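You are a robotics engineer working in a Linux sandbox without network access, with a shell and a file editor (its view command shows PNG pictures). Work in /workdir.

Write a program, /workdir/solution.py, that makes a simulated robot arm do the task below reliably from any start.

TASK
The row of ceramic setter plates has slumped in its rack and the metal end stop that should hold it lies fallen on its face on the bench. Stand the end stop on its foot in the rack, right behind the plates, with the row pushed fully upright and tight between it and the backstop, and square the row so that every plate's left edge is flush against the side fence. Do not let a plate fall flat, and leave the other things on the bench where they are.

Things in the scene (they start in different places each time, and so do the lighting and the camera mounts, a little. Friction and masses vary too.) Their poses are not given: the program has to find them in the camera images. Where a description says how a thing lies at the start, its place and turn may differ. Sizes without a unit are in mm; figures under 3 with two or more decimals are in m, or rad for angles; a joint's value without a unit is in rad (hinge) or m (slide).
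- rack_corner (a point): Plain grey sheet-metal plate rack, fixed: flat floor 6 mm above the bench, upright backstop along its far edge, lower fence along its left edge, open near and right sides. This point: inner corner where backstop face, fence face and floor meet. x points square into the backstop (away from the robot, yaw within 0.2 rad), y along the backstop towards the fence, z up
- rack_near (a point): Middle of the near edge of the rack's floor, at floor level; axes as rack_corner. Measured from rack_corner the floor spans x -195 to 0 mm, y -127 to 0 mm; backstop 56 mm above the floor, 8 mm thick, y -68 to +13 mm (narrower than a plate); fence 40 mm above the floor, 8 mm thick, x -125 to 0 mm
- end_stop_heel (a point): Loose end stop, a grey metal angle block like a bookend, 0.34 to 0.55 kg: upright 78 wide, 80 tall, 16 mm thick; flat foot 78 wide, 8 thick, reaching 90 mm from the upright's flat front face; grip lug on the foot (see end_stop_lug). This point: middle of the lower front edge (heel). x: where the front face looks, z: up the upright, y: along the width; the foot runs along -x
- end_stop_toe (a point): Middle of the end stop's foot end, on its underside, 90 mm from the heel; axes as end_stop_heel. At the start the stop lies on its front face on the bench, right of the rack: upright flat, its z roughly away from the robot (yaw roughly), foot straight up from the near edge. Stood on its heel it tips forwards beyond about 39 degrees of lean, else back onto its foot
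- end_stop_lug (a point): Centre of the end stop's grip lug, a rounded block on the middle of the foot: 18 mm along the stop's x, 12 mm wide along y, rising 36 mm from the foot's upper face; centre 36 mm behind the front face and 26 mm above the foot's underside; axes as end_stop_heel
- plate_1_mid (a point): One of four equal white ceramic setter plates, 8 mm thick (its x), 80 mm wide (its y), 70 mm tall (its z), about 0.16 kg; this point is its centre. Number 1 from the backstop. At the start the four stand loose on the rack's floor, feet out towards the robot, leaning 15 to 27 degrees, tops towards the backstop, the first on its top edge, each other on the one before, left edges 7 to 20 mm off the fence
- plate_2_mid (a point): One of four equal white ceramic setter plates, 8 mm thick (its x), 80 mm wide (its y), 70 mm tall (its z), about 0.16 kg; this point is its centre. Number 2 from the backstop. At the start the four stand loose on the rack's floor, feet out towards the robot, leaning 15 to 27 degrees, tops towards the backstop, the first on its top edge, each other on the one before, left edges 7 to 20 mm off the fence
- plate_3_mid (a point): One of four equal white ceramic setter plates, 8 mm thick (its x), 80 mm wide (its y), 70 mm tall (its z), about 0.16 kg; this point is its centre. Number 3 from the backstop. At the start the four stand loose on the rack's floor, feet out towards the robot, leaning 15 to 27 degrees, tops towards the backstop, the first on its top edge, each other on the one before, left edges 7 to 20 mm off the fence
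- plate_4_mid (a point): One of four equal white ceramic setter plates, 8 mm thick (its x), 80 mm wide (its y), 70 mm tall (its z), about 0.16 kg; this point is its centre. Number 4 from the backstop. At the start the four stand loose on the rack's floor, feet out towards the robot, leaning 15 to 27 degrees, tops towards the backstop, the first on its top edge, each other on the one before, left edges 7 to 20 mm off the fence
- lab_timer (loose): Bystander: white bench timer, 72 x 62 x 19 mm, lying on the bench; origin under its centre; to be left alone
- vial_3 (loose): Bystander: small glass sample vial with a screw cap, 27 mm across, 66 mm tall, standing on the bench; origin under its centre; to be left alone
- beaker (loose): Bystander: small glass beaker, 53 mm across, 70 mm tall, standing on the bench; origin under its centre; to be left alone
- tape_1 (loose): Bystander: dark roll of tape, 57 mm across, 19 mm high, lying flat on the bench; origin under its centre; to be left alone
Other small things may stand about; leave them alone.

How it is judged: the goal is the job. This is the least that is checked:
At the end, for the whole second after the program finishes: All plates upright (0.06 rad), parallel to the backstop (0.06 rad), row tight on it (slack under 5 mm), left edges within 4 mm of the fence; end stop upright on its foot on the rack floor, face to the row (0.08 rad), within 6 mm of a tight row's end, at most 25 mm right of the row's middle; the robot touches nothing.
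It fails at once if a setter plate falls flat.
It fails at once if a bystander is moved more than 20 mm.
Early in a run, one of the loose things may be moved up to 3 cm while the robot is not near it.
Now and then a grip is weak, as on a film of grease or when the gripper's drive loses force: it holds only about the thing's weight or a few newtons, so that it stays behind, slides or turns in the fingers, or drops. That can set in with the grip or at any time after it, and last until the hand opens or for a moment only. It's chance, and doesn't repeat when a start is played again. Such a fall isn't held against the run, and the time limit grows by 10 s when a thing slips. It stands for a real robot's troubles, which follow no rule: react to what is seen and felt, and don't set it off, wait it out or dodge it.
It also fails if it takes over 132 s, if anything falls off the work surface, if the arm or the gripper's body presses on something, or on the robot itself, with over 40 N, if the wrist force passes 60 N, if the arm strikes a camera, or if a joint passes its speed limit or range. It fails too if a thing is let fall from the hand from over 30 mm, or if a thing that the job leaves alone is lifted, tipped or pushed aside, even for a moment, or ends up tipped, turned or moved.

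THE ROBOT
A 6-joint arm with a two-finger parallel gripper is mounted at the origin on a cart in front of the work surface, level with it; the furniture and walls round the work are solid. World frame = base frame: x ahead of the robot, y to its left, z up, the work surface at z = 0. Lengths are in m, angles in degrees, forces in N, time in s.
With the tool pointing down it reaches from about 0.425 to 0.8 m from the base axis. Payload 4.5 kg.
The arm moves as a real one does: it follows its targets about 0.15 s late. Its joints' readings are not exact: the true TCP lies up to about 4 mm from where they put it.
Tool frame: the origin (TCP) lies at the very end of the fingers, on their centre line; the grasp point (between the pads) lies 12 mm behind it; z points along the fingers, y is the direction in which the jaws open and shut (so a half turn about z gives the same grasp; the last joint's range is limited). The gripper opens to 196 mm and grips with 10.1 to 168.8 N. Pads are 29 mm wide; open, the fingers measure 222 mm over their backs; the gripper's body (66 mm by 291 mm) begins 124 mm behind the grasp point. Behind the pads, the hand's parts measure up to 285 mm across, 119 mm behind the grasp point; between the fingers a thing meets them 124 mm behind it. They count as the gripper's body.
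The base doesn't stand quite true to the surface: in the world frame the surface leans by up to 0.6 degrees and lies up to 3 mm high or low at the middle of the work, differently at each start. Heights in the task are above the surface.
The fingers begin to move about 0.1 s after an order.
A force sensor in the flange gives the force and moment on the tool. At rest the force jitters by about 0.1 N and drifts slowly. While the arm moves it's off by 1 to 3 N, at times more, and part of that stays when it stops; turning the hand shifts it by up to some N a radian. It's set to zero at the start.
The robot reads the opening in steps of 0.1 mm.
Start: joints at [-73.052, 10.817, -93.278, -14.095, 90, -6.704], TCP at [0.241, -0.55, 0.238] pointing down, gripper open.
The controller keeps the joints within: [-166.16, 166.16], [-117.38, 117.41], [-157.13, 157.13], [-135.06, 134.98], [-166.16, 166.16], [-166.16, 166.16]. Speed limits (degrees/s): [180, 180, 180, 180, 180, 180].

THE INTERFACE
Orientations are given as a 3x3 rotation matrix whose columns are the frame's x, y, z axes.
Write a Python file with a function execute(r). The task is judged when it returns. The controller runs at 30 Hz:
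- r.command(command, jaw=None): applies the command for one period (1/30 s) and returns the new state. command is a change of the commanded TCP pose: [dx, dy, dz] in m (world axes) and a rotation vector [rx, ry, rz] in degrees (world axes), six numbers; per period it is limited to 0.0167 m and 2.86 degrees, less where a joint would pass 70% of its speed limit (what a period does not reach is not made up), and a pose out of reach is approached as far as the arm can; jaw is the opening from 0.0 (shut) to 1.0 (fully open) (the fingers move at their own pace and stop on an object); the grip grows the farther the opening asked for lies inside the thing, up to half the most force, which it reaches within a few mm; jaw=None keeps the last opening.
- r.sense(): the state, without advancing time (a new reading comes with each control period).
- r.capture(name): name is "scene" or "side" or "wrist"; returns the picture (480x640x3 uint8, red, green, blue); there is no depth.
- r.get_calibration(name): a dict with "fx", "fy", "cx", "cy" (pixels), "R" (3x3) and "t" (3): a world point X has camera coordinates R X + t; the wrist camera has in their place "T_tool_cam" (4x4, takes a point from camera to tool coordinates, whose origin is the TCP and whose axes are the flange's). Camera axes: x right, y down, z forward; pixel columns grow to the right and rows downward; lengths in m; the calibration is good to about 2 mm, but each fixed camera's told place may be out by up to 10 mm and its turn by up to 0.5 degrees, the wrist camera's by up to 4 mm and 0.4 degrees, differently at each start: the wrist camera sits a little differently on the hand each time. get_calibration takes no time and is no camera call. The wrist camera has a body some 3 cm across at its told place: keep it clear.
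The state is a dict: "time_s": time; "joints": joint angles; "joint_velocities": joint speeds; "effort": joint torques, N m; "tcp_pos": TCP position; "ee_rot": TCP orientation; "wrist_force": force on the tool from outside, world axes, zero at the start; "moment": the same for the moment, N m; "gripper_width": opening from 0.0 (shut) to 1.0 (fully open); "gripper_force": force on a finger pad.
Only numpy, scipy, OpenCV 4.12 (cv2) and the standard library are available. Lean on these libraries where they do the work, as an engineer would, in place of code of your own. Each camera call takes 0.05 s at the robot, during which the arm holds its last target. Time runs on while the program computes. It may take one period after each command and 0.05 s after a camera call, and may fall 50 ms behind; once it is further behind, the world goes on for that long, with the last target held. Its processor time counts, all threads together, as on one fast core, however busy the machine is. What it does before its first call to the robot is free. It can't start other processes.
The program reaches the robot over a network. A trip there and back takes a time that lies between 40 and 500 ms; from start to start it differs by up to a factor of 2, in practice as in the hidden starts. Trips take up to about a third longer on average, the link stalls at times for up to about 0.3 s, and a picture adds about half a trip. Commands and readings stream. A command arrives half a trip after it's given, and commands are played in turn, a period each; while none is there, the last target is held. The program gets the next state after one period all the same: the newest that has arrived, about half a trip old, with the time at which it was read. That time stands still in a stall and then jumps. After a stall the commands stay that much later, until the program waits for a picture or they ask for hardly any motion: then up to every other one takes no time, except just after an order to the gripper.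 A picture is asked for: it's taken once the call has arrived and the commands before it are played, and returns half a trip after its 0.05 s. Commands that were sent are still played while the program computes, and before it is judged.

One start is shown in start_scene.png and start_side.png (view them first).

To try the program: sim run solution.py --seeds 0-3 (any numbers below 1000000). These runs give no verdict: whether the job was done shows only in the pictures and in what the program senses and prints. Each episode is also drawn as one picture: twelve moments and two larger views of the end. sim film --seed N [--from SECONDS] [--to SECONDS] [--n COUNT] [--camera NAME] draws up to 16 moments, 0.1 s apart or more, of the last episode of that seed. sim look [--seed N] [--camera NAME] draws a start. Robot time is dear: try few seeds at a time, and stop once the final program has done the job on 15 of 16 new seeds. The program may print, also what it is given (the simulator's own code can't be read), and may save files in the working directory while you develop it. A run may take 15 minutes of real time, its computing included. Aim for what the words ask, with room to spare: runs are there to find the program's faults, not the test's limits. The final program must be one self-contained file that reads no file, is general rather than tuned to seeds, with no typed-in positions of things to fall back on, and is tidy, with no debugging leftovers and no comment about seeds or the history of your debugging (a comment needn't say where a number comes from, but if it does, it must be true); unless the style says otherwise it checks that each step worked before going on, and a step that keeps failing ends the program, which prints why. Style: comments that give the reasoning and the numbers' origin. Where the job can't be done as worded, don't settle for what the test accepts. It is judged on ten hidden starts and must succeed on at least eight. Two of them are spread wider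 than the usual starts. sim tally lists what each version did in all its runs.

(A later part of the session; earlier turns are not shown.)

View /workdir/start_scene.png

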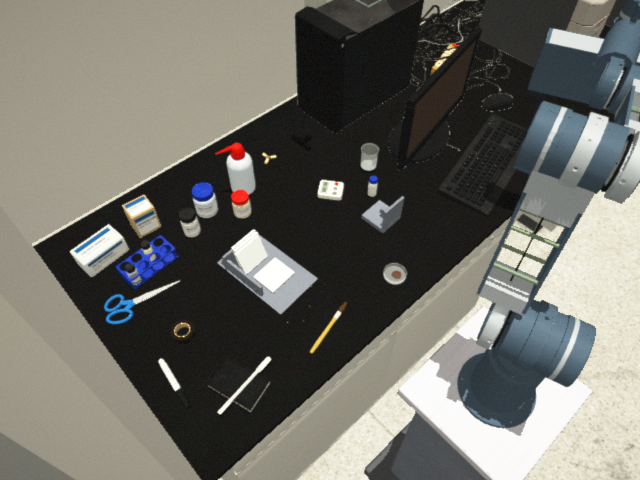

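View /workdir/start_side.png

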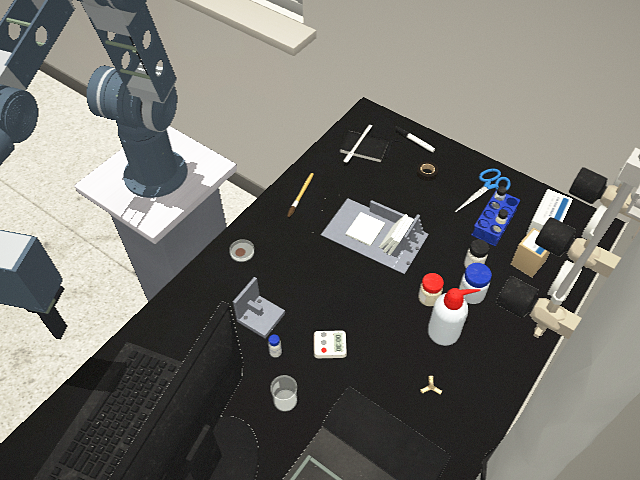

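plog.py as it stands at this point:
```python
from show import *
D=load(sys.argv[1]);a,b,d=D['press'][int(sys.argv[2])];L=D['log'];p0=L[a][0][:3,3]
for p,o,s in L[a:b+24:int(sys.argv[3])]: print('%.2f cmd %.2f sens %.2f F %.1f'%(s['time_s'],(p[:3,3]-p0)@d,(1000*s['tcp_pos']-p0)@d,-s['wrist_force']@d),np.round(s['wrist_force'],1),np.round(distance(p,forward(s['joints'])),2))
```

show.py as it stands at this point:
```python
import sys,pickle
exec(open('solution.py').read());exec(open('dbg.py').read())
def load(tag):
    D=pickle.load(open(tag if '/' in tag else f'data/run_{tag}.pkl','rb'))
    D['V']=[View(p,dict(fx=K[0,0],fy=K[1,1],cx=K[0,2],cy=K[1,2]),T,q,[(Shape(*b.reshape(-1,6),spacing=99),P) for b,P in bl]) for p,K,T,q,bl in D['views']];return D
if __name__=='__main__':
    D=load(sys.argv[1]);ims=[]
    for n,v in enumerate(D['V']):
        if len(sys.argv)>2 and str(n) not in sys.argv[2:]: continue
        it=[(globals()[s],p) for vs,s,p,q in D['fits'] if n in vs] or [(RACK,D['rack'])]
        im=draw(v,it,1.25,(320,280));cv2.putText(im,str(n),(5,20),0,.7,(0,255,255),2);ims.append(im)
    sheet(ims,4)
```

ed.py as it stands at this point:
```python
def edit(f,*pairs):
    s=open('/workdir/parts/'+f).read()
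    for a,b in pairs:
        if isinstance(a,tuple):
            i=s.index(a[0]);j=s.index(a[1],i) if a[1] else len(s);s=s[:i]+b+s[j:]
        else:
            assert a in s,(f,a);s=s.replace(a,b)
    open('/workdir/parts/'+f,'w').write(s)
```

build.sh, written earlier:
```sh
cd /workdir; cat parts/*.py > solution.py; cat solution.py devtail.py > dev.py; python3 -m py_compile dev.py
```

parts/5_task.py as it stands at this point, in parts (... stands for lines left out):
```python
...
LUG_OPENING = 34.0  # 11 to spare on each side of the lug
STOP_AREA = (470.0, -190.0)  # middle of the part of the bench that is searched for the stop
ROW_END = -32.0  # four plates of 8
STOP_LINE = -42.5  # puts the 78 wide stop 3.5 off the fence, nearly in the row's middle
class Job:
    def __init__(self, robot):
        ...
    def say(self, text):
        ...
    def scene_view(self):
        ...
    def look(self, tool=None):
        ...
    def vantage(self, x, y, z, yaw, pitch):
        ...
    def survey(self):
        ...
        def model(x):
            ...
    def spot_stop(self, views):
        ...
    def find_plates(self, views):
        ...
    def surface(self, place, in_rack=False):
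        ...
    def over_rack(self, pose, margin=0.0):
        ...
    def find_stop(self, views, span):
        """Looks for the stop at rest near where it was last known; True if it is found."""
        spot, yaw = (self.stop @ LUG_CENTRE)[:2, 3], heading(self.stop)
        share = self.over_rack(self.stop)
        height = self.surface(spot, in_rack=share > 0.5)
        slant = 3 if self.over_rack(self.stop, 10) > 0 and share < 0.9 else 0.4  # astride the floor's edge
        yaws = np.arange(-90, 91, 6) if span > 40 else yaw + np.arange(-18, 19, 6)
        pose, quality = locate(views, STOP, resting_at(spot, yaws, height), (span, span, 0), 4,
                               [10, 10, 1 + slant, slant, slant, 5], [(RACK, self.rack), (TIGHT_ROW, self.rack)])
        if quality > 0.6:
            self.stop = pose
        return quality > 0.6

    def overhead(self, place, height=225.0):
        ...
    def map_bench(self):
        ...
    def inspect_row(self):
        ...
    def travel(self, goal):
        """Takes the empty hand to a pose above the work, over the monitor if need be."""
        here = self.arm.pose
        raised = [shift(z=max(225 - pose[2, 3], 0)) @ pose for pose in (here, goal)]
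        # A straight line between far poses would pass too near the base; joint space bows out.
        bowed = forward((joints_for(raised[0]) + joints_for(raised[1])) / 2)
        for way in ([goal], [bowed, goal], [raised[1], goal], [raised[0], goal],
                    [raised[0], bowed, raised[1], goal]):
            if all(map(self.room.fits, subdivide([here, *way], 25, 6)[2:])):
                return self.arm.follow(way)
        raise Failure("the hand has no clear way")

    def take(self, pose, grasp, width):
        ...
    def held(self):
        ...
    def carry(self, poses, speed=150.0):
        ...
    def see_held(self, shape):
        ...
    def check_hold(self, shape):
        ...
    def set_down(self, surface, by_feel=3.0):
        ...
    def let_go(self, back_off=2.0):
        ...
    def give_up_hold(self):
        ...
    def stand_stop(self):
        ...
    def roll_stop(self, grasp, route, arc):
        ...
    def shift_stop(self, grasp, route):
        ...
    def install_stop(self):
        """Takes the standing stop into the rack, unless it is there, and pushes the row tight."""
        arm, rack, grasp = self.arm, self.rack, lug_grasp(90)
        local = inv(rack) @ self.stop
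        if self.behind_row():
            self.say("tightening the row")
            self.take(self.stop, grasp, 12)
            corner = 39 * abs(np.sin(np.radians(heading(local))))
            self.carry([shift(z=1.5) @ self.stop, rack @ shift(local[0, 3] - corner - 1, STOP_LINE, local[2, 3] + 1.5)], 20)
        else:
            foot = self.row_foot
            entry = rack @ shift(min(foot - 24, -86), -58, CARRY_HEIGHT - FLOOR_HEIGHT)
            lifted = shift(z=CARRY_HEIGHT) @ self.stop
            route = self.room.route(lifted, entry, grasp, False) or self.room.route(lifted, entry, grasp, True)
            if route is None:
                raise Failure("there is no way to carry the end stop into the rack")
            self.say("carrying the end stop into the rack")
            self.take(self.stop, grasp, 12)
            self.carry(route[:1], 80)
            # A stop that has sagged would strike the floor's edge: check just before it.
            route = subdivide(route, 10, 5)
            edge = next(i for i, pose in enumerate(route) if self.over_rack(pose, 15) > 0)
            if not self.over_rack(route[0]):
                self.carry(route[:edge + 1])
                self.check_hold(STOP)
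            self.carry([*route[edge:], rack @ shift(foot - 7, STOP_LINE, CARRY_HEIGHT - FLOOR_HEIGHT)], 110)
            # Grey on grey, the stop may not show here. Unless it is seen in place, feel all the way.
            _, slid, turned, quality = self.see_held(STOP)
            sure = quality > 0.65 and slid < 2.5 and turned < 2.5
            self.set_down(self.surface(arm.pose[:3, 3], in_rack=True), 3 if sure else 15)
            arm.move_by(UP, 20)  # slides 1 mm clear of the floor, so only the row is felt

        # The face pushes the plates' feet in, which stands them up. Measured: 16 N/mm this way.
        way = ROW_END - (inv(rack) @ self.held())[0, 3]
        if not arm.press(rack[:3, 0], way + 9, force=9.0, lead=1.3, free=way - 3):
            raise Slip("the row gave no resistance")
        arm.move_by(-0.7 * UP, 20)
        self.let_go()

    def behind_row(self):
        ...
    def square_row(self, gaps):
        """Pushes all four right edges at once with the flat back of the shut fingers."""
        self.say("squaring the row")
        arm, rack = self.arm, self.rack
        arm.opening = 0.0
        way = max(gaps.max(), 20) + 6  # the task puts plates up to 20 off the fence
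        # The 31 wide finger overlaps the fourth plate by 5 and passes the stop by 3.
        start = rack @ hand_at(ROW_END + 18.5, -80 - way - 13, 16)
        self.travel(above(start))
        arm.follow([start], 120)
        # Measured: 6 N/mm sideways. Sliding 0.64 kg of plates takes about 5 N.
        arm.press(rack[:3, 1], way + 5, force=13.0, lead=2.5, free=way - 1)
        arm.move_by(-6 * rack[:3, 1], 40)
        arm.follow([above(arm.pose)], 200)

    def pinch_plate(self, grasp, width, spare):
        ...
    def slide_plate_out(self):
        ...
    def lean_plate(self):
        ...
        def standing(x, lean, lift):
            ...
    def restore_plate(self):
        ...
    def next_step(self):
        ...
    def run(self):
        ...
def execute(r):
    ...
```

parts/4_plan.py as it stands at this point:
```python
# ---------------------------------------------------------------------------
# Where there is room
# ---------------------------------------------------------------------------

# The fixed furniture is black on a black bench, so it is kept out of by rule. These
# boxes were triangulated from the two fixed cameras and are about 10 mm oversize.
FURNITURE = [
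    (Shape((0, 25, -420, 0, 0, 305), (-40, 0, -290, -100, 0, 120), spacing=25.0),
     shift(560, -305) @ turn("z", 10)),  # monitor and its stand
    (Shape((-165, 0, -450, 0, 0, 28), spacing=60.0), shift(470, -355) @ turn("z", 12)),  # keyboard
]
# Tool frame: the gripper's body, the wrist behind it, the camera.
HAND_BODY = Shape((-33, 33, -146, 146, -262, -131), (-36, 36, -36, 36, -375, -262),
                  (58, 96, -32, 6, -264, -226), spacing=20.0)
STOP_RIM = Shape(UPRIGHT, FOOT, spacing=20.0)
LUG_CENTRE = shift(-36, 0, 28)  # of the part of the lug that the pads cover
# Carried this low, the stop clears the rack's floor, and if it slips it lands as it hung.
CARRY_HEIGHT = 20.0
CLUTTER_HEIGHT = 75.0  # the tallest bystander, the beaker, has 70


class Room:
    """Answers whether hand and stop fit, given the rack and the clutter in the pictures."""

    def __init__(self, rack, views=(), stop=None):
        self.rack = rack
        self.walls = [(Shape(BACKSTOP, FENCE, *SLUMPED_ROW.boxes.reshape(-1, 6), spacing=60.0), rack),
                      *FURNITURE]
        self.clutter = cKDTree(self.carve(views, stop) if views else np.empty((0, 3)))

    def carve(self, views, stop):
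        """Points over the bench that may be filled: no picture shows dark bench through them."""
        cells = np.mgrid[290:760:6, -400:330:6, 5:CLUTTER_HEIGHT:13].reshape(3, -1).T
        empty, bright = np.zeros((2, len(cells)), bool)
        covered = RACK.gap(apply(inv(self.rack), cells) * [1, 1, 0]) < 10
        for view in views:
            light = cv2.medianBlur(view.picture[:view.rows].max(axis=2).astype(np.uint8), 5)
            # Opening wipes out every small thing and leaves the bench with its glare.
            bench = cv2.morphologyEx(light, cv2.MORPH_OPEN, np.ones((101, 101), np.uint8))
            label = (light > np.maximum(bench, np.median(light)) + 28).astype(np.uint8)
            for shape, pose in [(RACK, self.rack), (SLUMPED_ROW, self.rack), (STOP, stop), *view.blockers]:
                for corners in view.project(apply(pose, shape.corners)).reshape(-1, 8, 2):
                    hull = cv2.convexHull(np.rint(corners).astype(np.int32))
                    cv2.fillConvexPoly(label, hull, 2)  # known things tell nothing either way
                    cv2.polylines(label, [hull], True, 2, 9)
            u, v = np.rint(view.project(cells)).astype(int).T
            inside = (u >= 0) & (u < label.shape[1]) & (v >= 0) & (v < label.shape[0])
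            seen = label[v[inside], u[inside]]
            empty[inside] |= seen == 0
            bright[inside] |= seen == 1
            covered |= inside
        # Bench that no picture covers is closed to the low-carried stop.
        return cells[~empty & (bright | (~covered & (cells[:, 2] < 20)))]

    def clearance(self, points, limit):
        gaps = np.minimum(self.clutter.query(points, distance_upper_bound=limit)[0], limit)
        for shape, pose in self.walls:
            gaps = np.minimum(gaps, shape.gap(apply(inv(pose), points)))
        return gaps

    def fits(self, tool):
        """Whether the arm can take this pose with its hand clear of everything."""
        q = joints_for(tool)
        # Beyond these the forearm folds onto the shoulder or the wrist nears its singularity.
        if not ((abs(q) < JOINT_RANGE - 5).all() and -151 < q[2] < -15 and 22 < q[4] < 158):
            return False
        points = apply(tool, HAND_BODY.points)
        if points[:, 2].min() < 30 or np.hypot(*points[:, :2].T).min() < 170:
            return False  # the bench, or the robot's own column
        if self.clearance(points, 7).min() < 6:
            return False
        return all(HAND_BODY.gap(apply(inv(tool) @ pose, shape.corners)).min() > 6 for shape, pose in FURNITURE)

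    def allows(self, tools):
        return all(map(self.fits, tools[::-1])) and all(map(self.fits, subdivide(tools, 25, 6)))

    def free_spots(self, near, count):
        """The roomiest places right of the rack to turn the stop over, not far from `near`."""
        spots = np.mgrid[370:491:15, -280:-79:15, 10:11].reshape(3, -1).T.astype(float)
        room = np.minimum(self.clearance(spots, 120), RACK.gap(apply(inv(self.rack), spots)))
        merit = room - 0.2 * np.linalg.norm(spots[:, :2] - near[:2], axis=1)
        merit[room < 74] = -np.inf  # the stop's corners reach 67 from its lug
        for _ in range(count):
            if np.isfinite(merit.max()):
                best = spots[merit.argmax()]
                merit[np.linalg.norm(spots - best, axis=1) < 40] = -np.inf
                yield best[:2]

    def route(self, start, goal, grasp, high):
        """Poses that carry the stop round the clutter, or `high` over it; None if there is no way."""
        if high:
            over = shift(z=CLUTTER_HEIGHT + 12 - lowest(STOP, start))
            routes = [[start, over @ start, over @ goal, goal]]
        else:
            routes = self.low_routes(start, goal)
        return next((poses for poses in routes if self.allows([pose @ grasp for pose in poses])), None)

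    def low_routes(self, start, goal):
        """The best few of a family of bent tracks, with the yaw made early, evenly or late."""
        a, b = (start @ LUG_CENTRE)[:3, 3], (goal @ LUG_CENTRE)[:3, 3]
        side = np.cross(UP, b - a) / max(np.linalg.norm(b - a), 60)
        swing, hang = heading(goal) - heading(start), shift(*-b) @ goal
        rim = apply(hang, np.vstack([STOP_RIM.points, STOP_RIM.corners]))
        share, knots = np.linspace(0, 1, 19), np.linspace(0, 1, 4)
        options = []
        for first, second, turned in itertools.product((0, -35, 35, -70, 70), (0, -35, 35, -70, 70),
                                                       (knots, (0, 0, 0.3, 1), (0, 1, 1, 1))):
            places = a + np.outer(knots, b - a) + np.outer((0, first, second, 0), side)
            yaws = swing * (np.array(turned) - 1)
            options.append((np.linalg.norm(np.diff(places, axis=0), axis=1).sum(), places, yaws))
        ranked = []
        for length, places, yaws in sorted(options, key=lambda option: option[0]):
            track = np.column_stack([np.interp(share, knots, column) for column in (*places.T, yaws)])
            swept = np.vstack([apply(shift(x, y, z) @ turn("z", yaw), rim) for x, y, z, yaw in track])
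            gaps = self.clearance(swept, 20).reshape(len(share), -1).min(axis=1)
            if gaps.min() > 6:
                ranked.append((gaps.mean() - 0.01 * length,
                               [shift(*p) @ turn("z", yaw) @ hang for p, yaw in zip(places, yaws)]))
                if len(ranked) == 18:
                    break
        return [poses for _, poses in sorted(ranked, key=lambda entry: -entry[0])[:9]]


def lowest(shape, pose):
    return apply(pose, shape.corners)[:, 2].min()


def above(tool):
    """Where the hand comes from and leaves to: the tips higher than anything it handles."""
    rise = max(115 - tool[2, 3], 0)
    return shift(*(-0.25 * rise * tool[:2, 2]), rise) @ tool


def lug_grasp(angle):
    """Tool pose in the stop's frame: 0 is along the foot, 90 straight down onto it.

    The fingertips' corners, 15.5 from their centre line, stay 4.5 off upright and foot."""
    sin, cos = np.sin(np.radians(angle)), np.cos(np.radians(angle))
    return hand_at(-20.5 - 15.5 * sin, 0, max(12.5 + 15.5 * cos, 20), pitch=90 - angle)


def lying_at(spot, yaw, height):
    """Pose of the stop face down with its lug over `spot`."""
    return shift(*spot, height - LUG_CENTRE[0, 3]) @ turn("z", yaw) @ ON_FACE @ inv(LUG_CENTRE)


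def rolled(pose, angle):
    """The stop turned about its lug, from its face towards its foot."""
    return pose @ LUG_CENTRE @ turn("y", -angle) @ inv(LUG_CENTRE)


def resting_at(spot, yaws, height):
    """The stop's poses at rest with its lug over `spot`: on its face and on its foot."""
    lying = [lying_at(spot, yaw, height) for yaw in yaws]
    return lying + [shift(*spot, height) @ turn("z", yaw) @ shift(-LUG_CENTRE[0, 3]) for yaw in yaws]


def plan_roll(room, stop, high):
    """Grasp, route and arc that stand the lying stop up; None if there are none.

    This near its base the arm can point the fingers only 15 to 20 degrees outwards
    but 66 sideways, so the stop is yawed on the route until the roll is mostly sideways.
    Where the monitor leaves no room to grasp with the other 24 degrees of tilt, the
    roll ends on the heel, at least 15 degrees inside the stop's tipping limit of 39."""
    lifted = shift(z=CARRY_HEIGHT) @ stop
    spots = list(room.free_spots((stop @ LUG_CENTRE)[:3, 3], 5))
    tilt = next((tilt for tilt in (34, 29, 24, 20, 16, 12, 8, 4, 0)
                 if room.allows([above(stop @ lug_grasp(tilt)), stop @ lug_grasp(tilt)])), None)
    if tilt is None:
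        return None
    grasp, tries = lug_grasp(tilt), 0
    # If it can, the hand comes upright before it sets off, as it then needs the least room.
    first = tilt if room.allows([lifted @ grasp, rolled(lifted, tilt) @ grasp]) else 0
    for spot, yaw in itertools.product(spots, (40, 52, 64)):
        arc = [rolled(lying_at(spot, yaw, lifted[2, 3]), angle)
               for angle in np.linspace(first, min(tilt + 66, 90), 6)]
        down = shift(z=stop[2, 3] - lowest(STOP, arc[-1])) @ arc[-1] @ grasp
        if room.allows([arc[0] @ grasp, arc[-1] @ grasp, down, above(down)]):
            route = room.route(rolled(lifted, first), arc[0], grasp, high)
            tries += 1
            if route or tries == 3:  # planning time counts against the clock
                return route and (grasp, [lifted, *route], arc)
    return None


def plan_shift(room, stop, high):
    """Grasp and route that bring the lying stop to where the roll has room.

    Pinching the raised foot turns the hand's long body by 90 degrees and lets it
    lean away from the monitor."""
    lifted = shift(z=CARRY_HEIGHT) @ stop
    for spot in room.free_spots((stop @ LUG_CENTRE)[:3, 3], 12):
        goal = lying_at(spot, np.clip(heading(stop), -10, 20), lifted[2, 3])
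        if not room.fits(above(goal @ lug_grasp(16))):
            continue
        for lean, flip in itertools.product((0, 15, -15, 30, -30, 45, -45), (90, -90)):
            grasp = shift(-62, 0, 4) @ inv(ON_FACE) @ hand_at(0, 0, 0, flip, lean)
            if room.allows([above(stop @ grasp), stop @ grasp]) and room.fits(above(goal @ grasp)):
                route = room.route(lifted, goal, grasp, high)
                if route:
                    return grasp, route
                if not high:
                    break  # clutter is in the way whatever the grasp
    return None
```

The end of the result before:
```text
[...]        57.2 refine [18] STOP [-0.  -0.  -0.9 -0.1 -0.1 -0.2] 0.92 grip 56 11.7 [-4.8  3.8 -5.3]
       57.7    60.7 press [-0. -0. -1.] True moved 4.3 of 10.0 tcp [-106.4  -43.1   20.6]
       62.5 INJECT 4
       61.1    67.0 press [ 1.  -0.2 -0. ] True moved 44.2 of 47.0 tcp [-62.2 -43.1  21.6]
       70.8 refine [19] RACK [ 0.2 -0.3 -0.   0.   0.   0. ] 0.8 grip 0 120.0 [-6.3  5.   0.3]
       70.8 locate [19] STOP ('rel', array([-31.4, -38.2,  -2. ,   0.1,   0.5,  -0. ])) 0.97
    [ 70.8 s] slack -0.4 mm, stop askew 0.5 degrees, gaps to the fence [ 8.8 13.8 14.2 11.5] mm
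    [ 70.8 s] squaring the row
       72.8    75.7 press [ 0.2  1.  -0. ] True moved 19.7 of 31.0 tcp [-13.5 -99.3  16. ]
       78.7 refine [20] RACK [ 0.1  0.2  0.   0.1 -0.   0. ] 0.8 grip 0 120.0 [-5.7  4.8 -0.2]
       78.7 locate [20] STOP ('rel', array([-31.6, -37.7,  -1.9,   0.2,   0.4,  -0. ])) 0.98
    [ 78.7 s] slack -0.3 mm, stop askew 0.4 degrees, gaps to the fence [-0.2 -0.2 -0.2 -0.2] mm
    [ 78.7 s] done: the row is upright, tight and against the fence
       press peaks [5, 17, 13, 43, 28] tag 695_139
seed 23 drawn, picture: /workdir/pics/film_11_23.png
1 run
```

```bash
cd /workdir; python3 plog.py 695_139 3 8 | tail -16; python3 plog.py 695_139 4 6 | tail -12; python3 - <<'E'
from show import *
D=load('695_139');L=D['log'];F=np.array([s['wrist_force'] for _,_,s in L]);i=np.linalg.norm(F,axis=1).argmax();print(L[i][2]['time_s'],F[i])
ims=[draw(D['V'][n],[(RACK,D['rack'])]+[(STOP,p) for vs,s,p,q in D['fits'] if n in vs and s=='STOP'],2.4,(260,290)) for n in (1,2,3,18,19,20)];sheet(ims,3)
E
```

View /workdir/z.png

```text
63.52 cmd 31.40 sens 23.60 F 9.1 [-8.4  4.9  3.4] [7.85 0.11]
63.84 cmd 35.00 sens 28.00 F 9.5 [-8.8  5.1  3.7] [7.03 0.08]
64.09 cmd 35.14 sens 32.39 F 9.8 [-9.   5.5  4.4] [2.83 0.08]
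64.34 cmd 35.95 sens 35.08 F 9.5 [-8.7  5.4  3.9] [1.08 0.06]
64.64 cmd 36.99 sens 35.43 F 9.5 [-8.7  5.7  3.6] [1.68 0.06]
64.91 cmd 38.02 sens 36.42 F 9.1 [-8.3  5.4  2.9] [1.72 0.07]
65.14 cmd 39.01 sens 37.30 F 9.1 [-8.4  5.3  3.4] [1.83 0.07]
65.44 cmd 39.92 sens 38.41 F 8.7 [-8.   5.1  2.3] [1.64 0.07]
65.70 cmd 40.96 sens 39.40 F 8.6 [-7.8  5.1  2.1] [1.69 0.07]
65.95 cmd 41.98 sens 40.30 F 9.0 [-8.3  5.1  2.8] [1.8  0.07]
66.24 cmd 42.95 sens 41.35 F 8.5 [-7.8  5.   2.4] [1.73 0.07]
66.48 cmd 43.88 sens 42.23 F 8.5 [-7.7  5.3  2.3] [1.77 0.07]
66.78 cmd 44.89 sens 43.35 F 8.6 [-7.8  5.2  1.6] [1.67 0.07]
67.02 cmd 44.15 sens 43.72 F 20.3 [-19.9   4.1  11.7] [0.77 0.04]
67.31 cmd 44.15 sens 43.82 F 40.7 [-40.8   2.6  28.9] [1.26 0.09]
67.56 cmd 44.15 sens 43.82 F 39.0 [-38.9   3.1  31.9] [1.25 0.07]
74.27 cmd 8.91 sens 2.24 F -3.2 [-4.3  4.  -0.1] [6.67 0.06]
74.39 cmd 12.79 sens 5.26 F -2.3 [-4.8  3.2 -0.8] [7.55 0.08]
74.60 cmd 15.76 sens 7.46 F -2.5 [-4.7  3.3 -1.2] [8.3  0.07]
74.81 cmd 17.61 sens 9.72 F -1.9 [-4.5  2.7 -0.6] [7.9  0.07]
75.03 cmd 21.73 sens 14.01 F -2.2 [-5.   3.  -0.9] [7.74 0.07]
75.27 cmd 24.39 sens 16.43 F -1.6 [-4.2  2.3 -1.2] [7.98 0.08]
75.39 cmd 25.07 sens 18.43 F -1.3 [-4.7  2.1 -0.7] [6.65 0.08]
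75.62 cmd 25.17 sens 19.37 F 11.7 [-14.5  -9.4   7. ] [5.85 0.41]
75.83 cmd 19.15 sens 19.28 F 16.5 [-19.8 -13.3  11.2] [0.85 0.61]
76.00 cmd 14.76 sens 19.27 F 17.5 [-20.6 -14.1  11.4] [4.59 0.63]
76.24 cmd 13.71 sens 19.34 F 0.5 [-6.3  0.6  4.2] [5.67 0.19]
76.45 cmd 13.60 sens 17.23 F -3.8 [-4.3  4.6 -0.4] [14.6   0.04]
67.8167 [-41.18   2.95  33.81]
```

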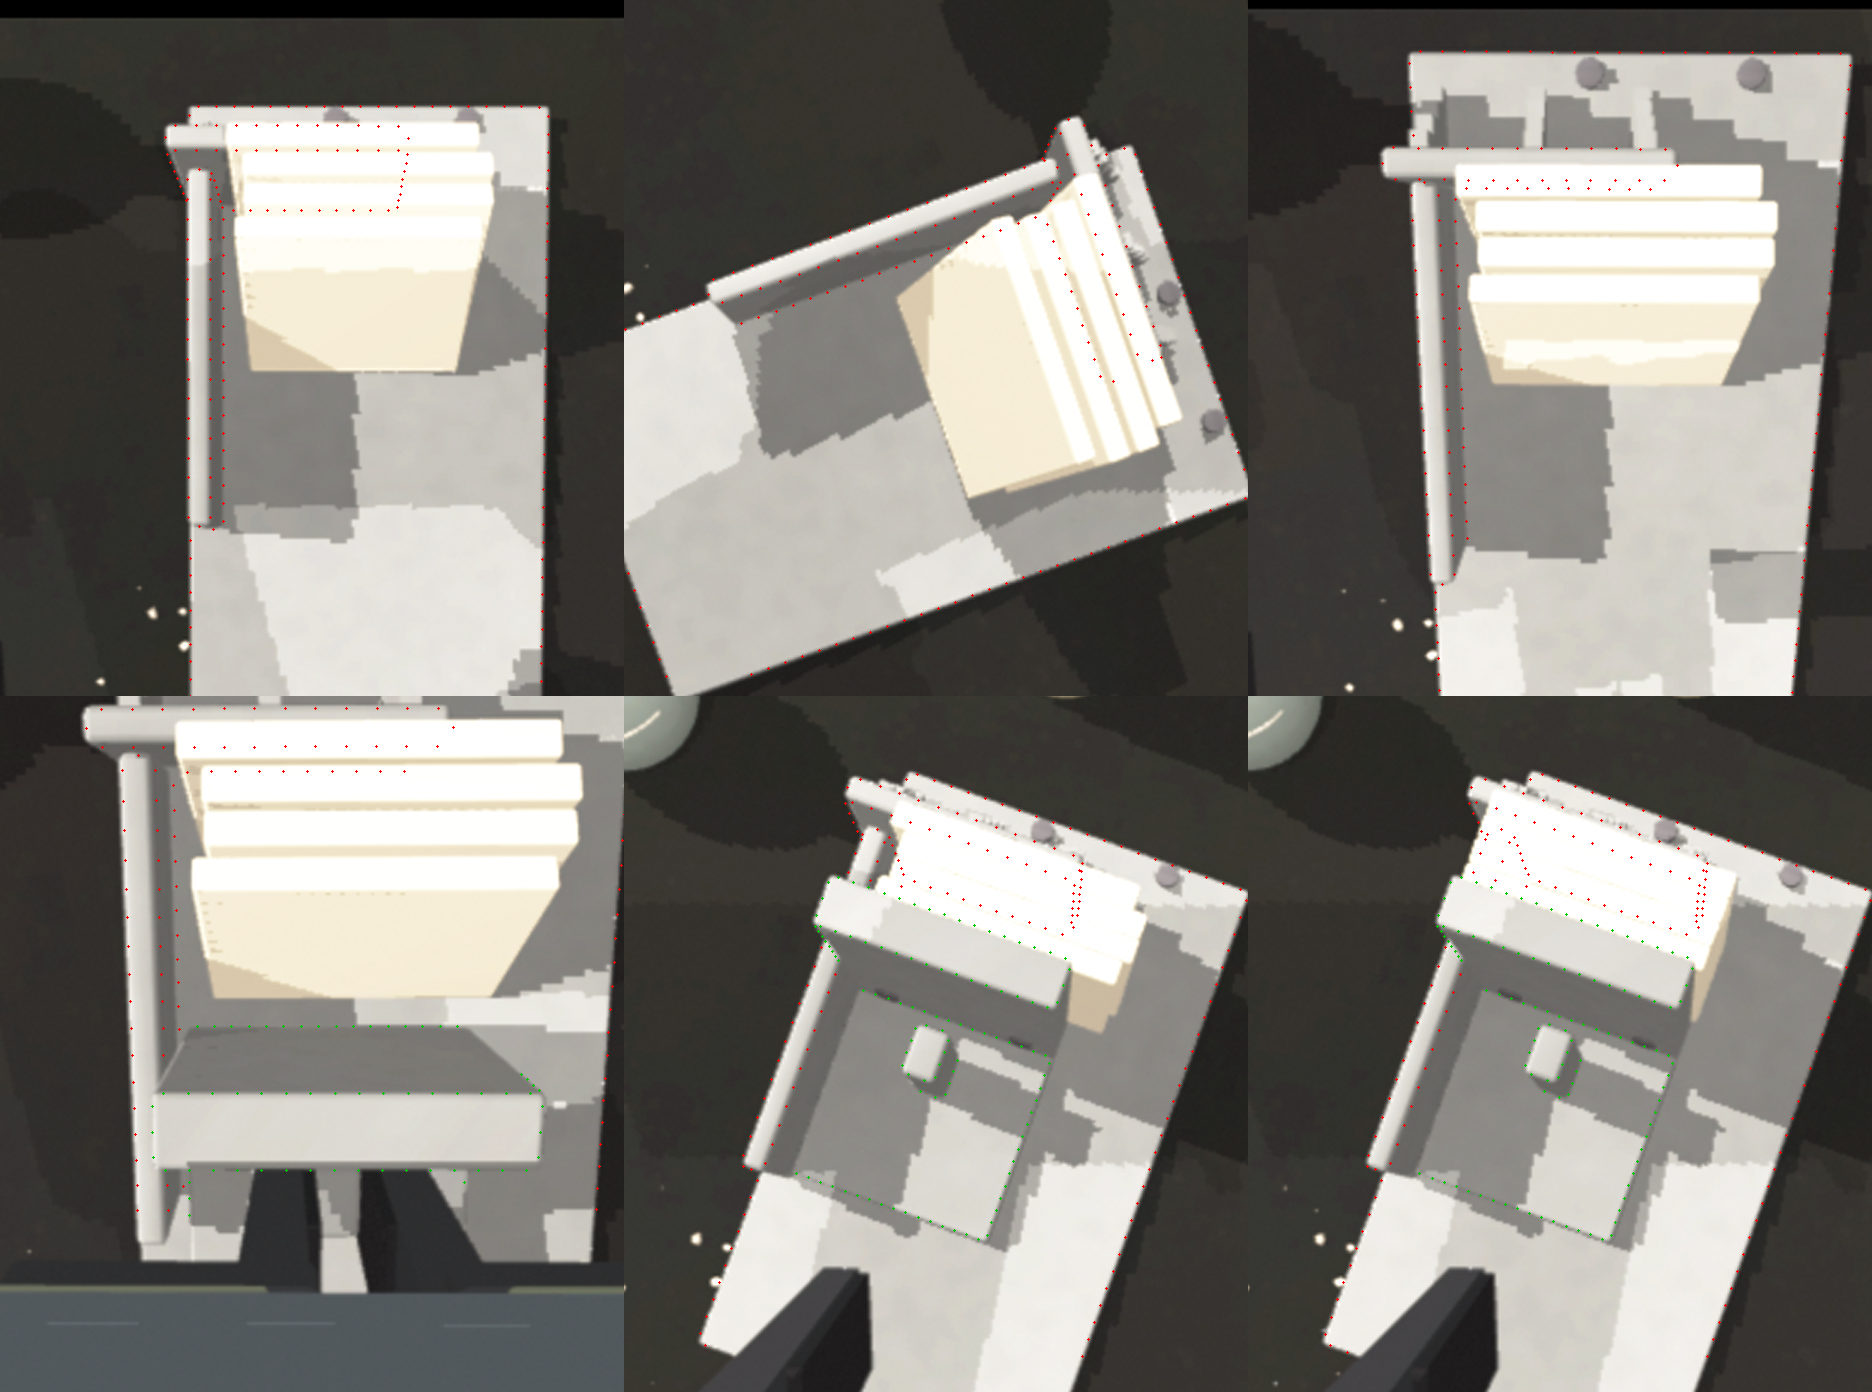

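```bash
cd /workdir; python3 - <<'E'
from show import *
for tag in ('695_139','708_96','708_127','660_137'):
    L=load(tag)['log'];C=np.array([p[:3,3] for p,_,_ in L]);S=np.array([1000*s['tcp_pos'] for _,_,s in L])
    u=np.linspace(0,len(C)-1,len(C)*20);d=cKDTree(np.column_stack([np.interp(u,np.arange(len(C)),c) for c in C.T])).query(S)[0]
    g=[min(sh.gap(apply(inv(P)@forward(s['joints']),HAND_BODY.points)).min() for sh,P in FURNITURE) for _,_,s in L]
    print(tag,'max off path',d.max().round(1),L[d.argmax()][2]['time_s'],'furniture gap',round(min(g),1))
from ed import edit
edit('5_task.py',
('''Measured: 16 N/mm this way.
''','''Measured: 16 N/mm this
        # way, and twice that if a weak grip lets the bare fingers meet the upright.
'''),
('force=9.0, lead=1.3, free=way - 3','force=8.0, lead=1.0, free=way - 2.5'),
('        arm.move_by(-0.7 * UP, 20)\n','        arm.move_by(-0.7 * (UP + rack[:3, 0]), 20)  # unloaded, the opening fingers cannot drag it\n'),
('subdivide([here, *way], 25, 6)[2:]','subdivide([here, *way], 18, 4)[1:]'),
('''                return self.arm.follow(way)
''','''                # The arm's lag cuts corners in proportion to its speed.
                return self.arm.follow(way, 400 if len(way) == 1 else 250)
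'''),
('The 31 wide finger overlaps the fourth plate by 5 and passes the stop by 3.','The 29 wide finger overlaps the fourth plate by 4 and passes the stop by 4.'),
('Sliding 0.64 kg of plates takes about 5 N.','Sliding the plates takes only about 3 N.'),
('force=13.0, lead=2.5','force=11.0, lead=2.2'),
('''        if quality > 0.6:
            self.stop = pose
        return quality > 0.6''','''        if quality > 0.7:
            self.stop = pose
        return quality > 0.7'''))
edit('4_plan.py',("corners, 15.5 from their centre line, stay 4.5 off upright and foot.","corners, 14.5 from their centre line, stay 5.5 off upright and foot."),
('-20.5 - 15.5 * sin, 0, max(12.5 + 15.5 * cos, 20)','-21.5 - 14.5 * sin, 0, max(13.5 + 14.5 * cos, 20)'),
('subdivide(tools, 25, 6)','subdivide(tools, 18, 4)'))
E
sh build.sh; for i in 5 6 7 8; do OMP_NUM_THREADS=1 python3 t12.py $i > o$i.txt 2>&1 & done; wait; cat o[5-8].txt; sim run dev.py --seeds 65,49,12
```

```text
695_139 max off path 3.4 68.5583 furniture gap 15.8
708_96 max off path 2.5 9.9083 furniture gap 9.1
708_127 max off path 2.5 41.0833 furniture gap 7.6
660_137 max off path 3.4 44.1 furniture gap 15.9
Counter({'map rolling carrying squaring': 28, 'map moving rolling carrying squaring': 2})
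Counter({'map rolling carrying squaring': 34, 'map moving rolling carrying squaring': 2})
Counter({'map rolling carrying squaring': 26, 'map moving rolling carrying squaring': 1})
Counter({'map rolling carrying squaring': 24, 'map moving rolling carrying squaring': 2})
seed 65: ran (103.44 s, 3.31 s of it while the program computed)
  peaks (forces smoothed over 0.04 s; joint_speed as a share of its limit): {'wrist_N': 52.67, 'joint_speed': 0.55}
  printed:
       0.0 locate [0] RACK [656.9 257.8   5.3  -6.    0.1   0. ] 0.91
       0.0 locate [0] STOP [ 504.  -280.9   -0.2  -17.8   -0.1   90.1] 0.91
       8.8 bundle [  5.02 -10.6    0.68  -0.41  -0.08  -0.72   0.02  -2.45   0.69  -0.09   0.03   0.17] 0.94
       8.8 locate [1, 2] PLATE ('rel', array([-134. ,  -40.1,    8.1,   -0.7,   -0. ,   90. ])) 0.34
       8.8 locate [1, 2] PLATE ('rel', array([-64.3, -53.8,   3.5,   0. ,   0.2,  28.3])) 0.92
       13.4 locate [8] STOP [ 524.  -284.8    1.3  -16.1   -0.1   90. ] 0.8
       high route
    [ 13.4 s] moving the end stop away from the monitor
       19.0 refine [9] STOP [2.4 1.4 0.7 0.1 0.6 0. ] 0.82 grip 59 7.8 [ 0.6  0.7 -5.2]
    [ 20.1 s] trying again: the load has struck something
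       20.1    28.8 press [-0. -0. -1.] False moved 42.5 of 42.5 tcp [ -75.1 -540.    59.1]
       36.7 locate [11] STOP [ 498.4 -229.8    1.2  -36.7   -0.1   89.9] 0.83
       high route
    [ 36.7 s] moving the end stop away from the monitor
       42.5 refine [12] STOP [ 0.2  0.8  0.2 -0.2  0.2  0.4] 1.0 grip 59 7.8 [ 1.3  2.  -6.3]
       45.5 refine [13] STOP [-0.  -0.  -0.2 -0.2  0.2  0.4] 0.98 grip 59 7.8 [ 0.7  0.8 -5. ]
       46.1    49.1 press [-0. -0. -1.] True moved 3.6 of 10.0 tcp [-151.7 -379.    54.9]
       53.3 locate [14] STOP [ 462.5 -111.3    1.1  -10.1    0.    89.9] 0.97
    [ 53.3 s] rolling the end stop onto its foot, the last 0 degrees on its heel
       57.7 refine [15] STOP [-0.8  0.3 -1.8 -0.3 -0.1  1.9] 0.9 grip 56 11.7 [ 1.4 -2.5 -5.2]
       61.6 refine [16] STOP [ 0.7 -0.2 -1.  -0.4 -0.1 -0.3] 0.95 grip 56 11.7 [ 4.6 -1.6 -5.3]
       62.2    65.8 press [-0. -0. -1.] True moved 5.5 of 10.0 tcp [-123.5 -374.2   18. ]
       70.0 locate [17] STOP ('rel', array([-106.1, -349.1,   -6.6,   58.2,    0. ,   -0.1])) 1.0
    [ 70.0 s] carrying the end stop into the rack
       76.1 refine [18] STOP [-0.8  0.4 -1.9  0.  -0.4  0. ] 0.95 grip 56 11.7 [ 2.9 -2.9 -4.7]
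       78.7 refine [19] STOP [ 1.3  0.4 -1.2 -0.2  0.3 -1.1] 0.79 grip 56 11.7 [ 1.4 -2.4 -5.4]
       79.2    82.3 press [-0. -0. -1.] True moved 4.1 of 10.0 tcp [-106.5  -43.    21.1]
       82.8    88.3 press [ 1.  -0.1  0. ] True moved 39.6 of 48.3 tcp [-66.9 -43.   22.1]
       92.5 refine [20] RACK [ 0.3 -0.3 -0.  -0.1  0.   0. ] 0.98 grip 0 120.0 [ 3.3 -2.1 -0.1]
       92.5 locate [20] STOP ('rel', array([-30.9, -42.5,  -2.4,   0.1,   0.3,   0.1])) 0.89
    [ 92.5 s] slack -0.9 mm, stop askew 0.3 degrees, gaps to the fence [12.2 20.  13.8 14.2] mm
    [ 92.5 s] squaring the row
       94.5    98.5 press [ 0.1  1.  -0. ] True moved 25.3 of 31.0 tcp [-13.5 -93.7  16. ]
       101.7 refine [21] RACK [ 0.1 -0.1 -0.  -0.  -0.   0. ] 0.91 grip 0 120.0 [ 3.5 -2.4 -0.3]
       101.7 locate [21] STOP ('rel', array([-31.6, -42.7,  -0.9,   0.5,   0.2,   0.3])) 0.89
    [101.7 s] slack -0.3 mm, stop askew 0.7 degrees, gaps to the fence [-0.2 -0.2 -0.2 -0.2] mm
    [101.7 s] done: the row is upright, tight and against the fence
       press peaks [55, 13, 14, 14, 15, 19] tag 660_246
seed 49: ran (90.31 s, 2.26 s of it while the program computed)
  peaks (forces smoothed over 0.04 s; joint_speed as a share of its limit): {'wrist_N': 22.84, 'joint_speed': 0.55}
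  printed:
       0.0 locate [0] RACK [603.9 277.4   5.8   3.2   0.1  -0.1] 0.91
       0.0 locate [0] STOP [ 390.9 -158.7   -0.5  -23.9   -0.    90.1] 0.88
       8.4 bundle [  1.43 -12.09   2.86  -0.33   0.62  -0.97  -3.6   -0.89  -0.3   -0.     0.23   0.45] 0.92
       8.4 locate [1, 2] PLATE ('rel', array([-139.9,  -58.5,    8.1,    0.2,    0. ,   90. ])) 1.0
       8.4 locate [1, 2] PLATE ('rel', array([-48.8, -50.9,   3.2,  -0.1,   0. ,  22.2])) 0.96
    [  8.4 s] sliding the flat plate away from the fence
       11.9    14.2 press [-0. -0. -1.] True moved 2.1 of 7.0 tcp [-104.9  -58.4    0.5]
       20.3 locate [7] PLATE ('rel', array([-179.3,  -64.8,    7.7,   -0.3,    0. ,   90. ])) 1.0
       20.3 locate [7] PLATE ('rel', array([-48.5, -51.3,   2.7,  -0.1,  -0.1,  22.3])) 0.98
    [ 20.3 s] setting the flat plate on the row
       23.4    25.4 press [-0. -0. -1.] True moved 1.5 of 7.0 tcp [-157.2  -64.9    9.5]
       29.6 refine [8] PLATE [ 2.5  0.7 -0.2  0.1  0.  -1.2] 0.71 grip 38 78.7 [ 1.5 -0.2 -1.4]
       29.9    32.2 press [-0. -0. -1.] True moved 2.4 of 8.0 tcp [-56.9 -62.   24.9]
       32.6    35.6 press [ 1.  0. -0.] False moved 14.9 of 14.9 tcp [-41.9 -62.   25.7]
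       39.4 locate [9] PLATE ('rel', array([-115.6,  -40.8,    8.4,    0.2,    0. ,   90. ])) 0.33
       39.4 locate [9] PLATE ('rel', array([-43.5, -40. ,   1.6,  -0.8,  -0. ,  11.2])) 0.49
       43.2 locate [11] STOP [ 390.4 -173.3    3.3  -23.2    0.1   90.3] 0.99
    [ 43.2 s] rolling the end stop onto its foot, the last 0 degrees on its heel
       47.3 refine [12] STOP [ 4.1  0.5 -0.4 -0.2  0.  -0.9] 0.96 grip 56 11.7 [ 1.  -0.3 -5.5]
       51.2 refine [13] STOP [ 0.4  0.1 -0.  -0.1  0.1 -0.3] 0.95 grip 56 11.7 [ 2.6  0.5 -3.8]
       51.8    55.6 press [-0. -0. -1.] True moved 6.9 of 10.0 tcp [-206.2 -460.6   14. ]
       59.6 locate [14] STOP [ 444.2 -184.2    3.1   39.5    0.2   -0.2] 0.98
    [ 59.6 s] carrying the end stop into the rack
       66.5 refine [15] STOP [ 0.4  0.5 -2.6  0.2 -1.2  0.5] 0.87 grip 56 11.7 [ 1.9 -0.9 -4.6]
       68.8 refine [16] STOP [-0.1 -0.2 -2.1 -0.2  0.3  0.1] 0.94 grip 56 11.7 [ 1.9 -0.6 -4.5]
       69.3    71.3 press [-0. -0. -1.] True moved 2.3 of 10.0 tcp [-106.3  -43.4   23.5]
       71.6    76.3 press [ 1.  0. -0.] True moved 38.4 of 46.7 tcp [-68.  -43.4  24.5]
       80.0 refine [17] RACK [ 0.3 -0.2 -0.  -0.   0.   0. ] 0.94 grip 0 120.0 [ 2.2  0.3 -0.1]
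       80.0 locate [17] STOP ('rel', array([-31.2, -43.6,  -1.1,   0.5,   0.2,  -0.4])) 0.95
    [ 80.0 s] slack -0.5 mm, stop askew 0.7 degrees, gaps to the fence [19.8 18.5  7.5 22.8] mm
    [ 80.0 s] squaring the row
       81.9    85.7 press [-0.  1. -0.] True moved 27.8 of 33.8 tcp [-13.5 -93.9  16. ]
       88.6 refine [18] RACK [ 0.2 -0.  -0.  -0.   0.   0. ] 0.9 grip 0 120.0 [ 2.8  0.1 -0.2]
       88.6 locate [18] STOP ('rel', array([-31.7, -44.1,  -0.5,   0.3,  -0.1,  -0.3])) 0.93
    [ 88.6 s] slack -0.2 mm, stop askew 0.4 degrees, gaps to the fence [0.  0.2 0.2 0.2] mm
    [ 88.6 s] done: the row is upright, tight and against the fence
       press peaks [22, 11, 9, 8, 14, 12, 18, 16] tag 605_265
seed 12: ran (58.08 s, 1.82 s of it while the program computed)
  peaks (forces smoothed over 0.04 s; joint_speed as a share of its limit): {'wrist_N': 19.74, 'joint_speed': 0.54}
  printed:
       0.0 locate [0] RACK [633.4 178.3   6.3  -7.4  -0.2  -0.1] 0.91
       0.0 locate [0] STOP [ 540.  -223.1   -0.    23.4   -0.1   89.8] 0.9
       8.2 bundle [-1.56  1.93  1.38 -0.23 -0.01 -0.52 -1.69 -1.92  1.63 -0.07  0.23  0.34] 0.94
       8.2 locate [1, 2] PLATE ('rel', array([-133.4,  -40.8,    8.1,    0. ,    0. ,   90. ])) 0.38
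       8.2 locate [1, 2] PLATE ('rel', array([-63.1, -47.8,   3.8,   0. ,  -0.1,  26.7])) 0.97
       12.2 locate [8] STOP [ 523.  -208.1    2.6   22.1   -0.2   90. ] 0.99
    [ 12.2 s] rolling the end stop onto its foot, the last 0 degrees on its heel
       16.6 refine [9] STOP [-1.7  0.2 -0.4 -0.7  0.1  1.8] 0.93 grip 57 11.7 [ 1.6 -1.3 -4.6]
       19.9 refine [10] STOP [-0.2 -0.3 -0.8 -0.2  0.1  0.2] 1.0 grip 57 11.7 [ 2.5 -0.7 -4.6]
       20.6    23.0 press [-0. -0. -1.] True moved 3.7 of 10.0 tcp [-115.9 -370.9   17.4]
       26.9 locate [11] STOP [ 489.  -153.5    2.1   39.5   -0.3    0.1] 1.0
    [ 26.9 s] carrying the end stop into the rack
       33.3 refine [12] STOP [-0.1  0.3 -1.8 -0.3  0.2  0.2] 0.97 grip 56 11.7 [ 0.8 -2.  -4.7]
       35.7 refine [13] STOP [-0.   0.3  0.2 -0.2 -0.3  0.2] 0.97 grip 56 11.7 [ 0.4 -1.1 -4. ]
       36.1    39.3 press [-0. -0. -1.] True moved 5.4 of 10.0 tcp [-106.1  -42.8   19.7]
       39.7    44.0 press [ 1.  -0.1  0. ] True moved 38.5 of 47.1 tcp [-67.6 -42.8  20.7]
       47.9 refine [14] RACK [ 0.3 -0.2 -0.  -0.  -0.   0. ] 0.94 grip 0 120.0 [ 1.6 -1.2  0.2]
       47.9 locate [14] STOP ('rel', array([-31.7, -42.3,  -0.4,   0.4,   0.5,   0.3])) 0.96
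    [ 47.9 s] slack -0.0 mm, stop askew 0.7 degrees, gaps to the fence [17.   9.  16.8  8.5] mm
    [ 47.9 s] squaring the row
       49.9    53.6 press [ 0.1  1.  -0. ] True moved 25.3 of 31.0 tcp [-13.5 -93.7  16. ]
       56.5 refine [15] RACK [ 0.2 -0.   0.  -0.  -0.   0. ] 0.89 grip 0 120.0 [ 2.1 -1.2  0.3]
       56.5 locate [15] STOP ('rel', array([-32. , -42.1,   0.2,  -0.3,   0.6,   0.4])) 0.94
    [ 56.5 s] slack 0.2 mm, stop askew 0.8 degrees, gaps to the fence [-0.2 -0.2 -0.2 -0.2] mm
    [ 56.5 s] done: the row is upright, tight and against the fence
       press peaks [13, 14, 21, 18] tag 632_180
seed 12 drawn, picture: /workdir/pics/film_14_12.png
seed 49 drawn, picture: /workdir/pics/film_14_49.png
seed 65 drawn, picture: /workdir/pics/film_14_65.png
3 run
```

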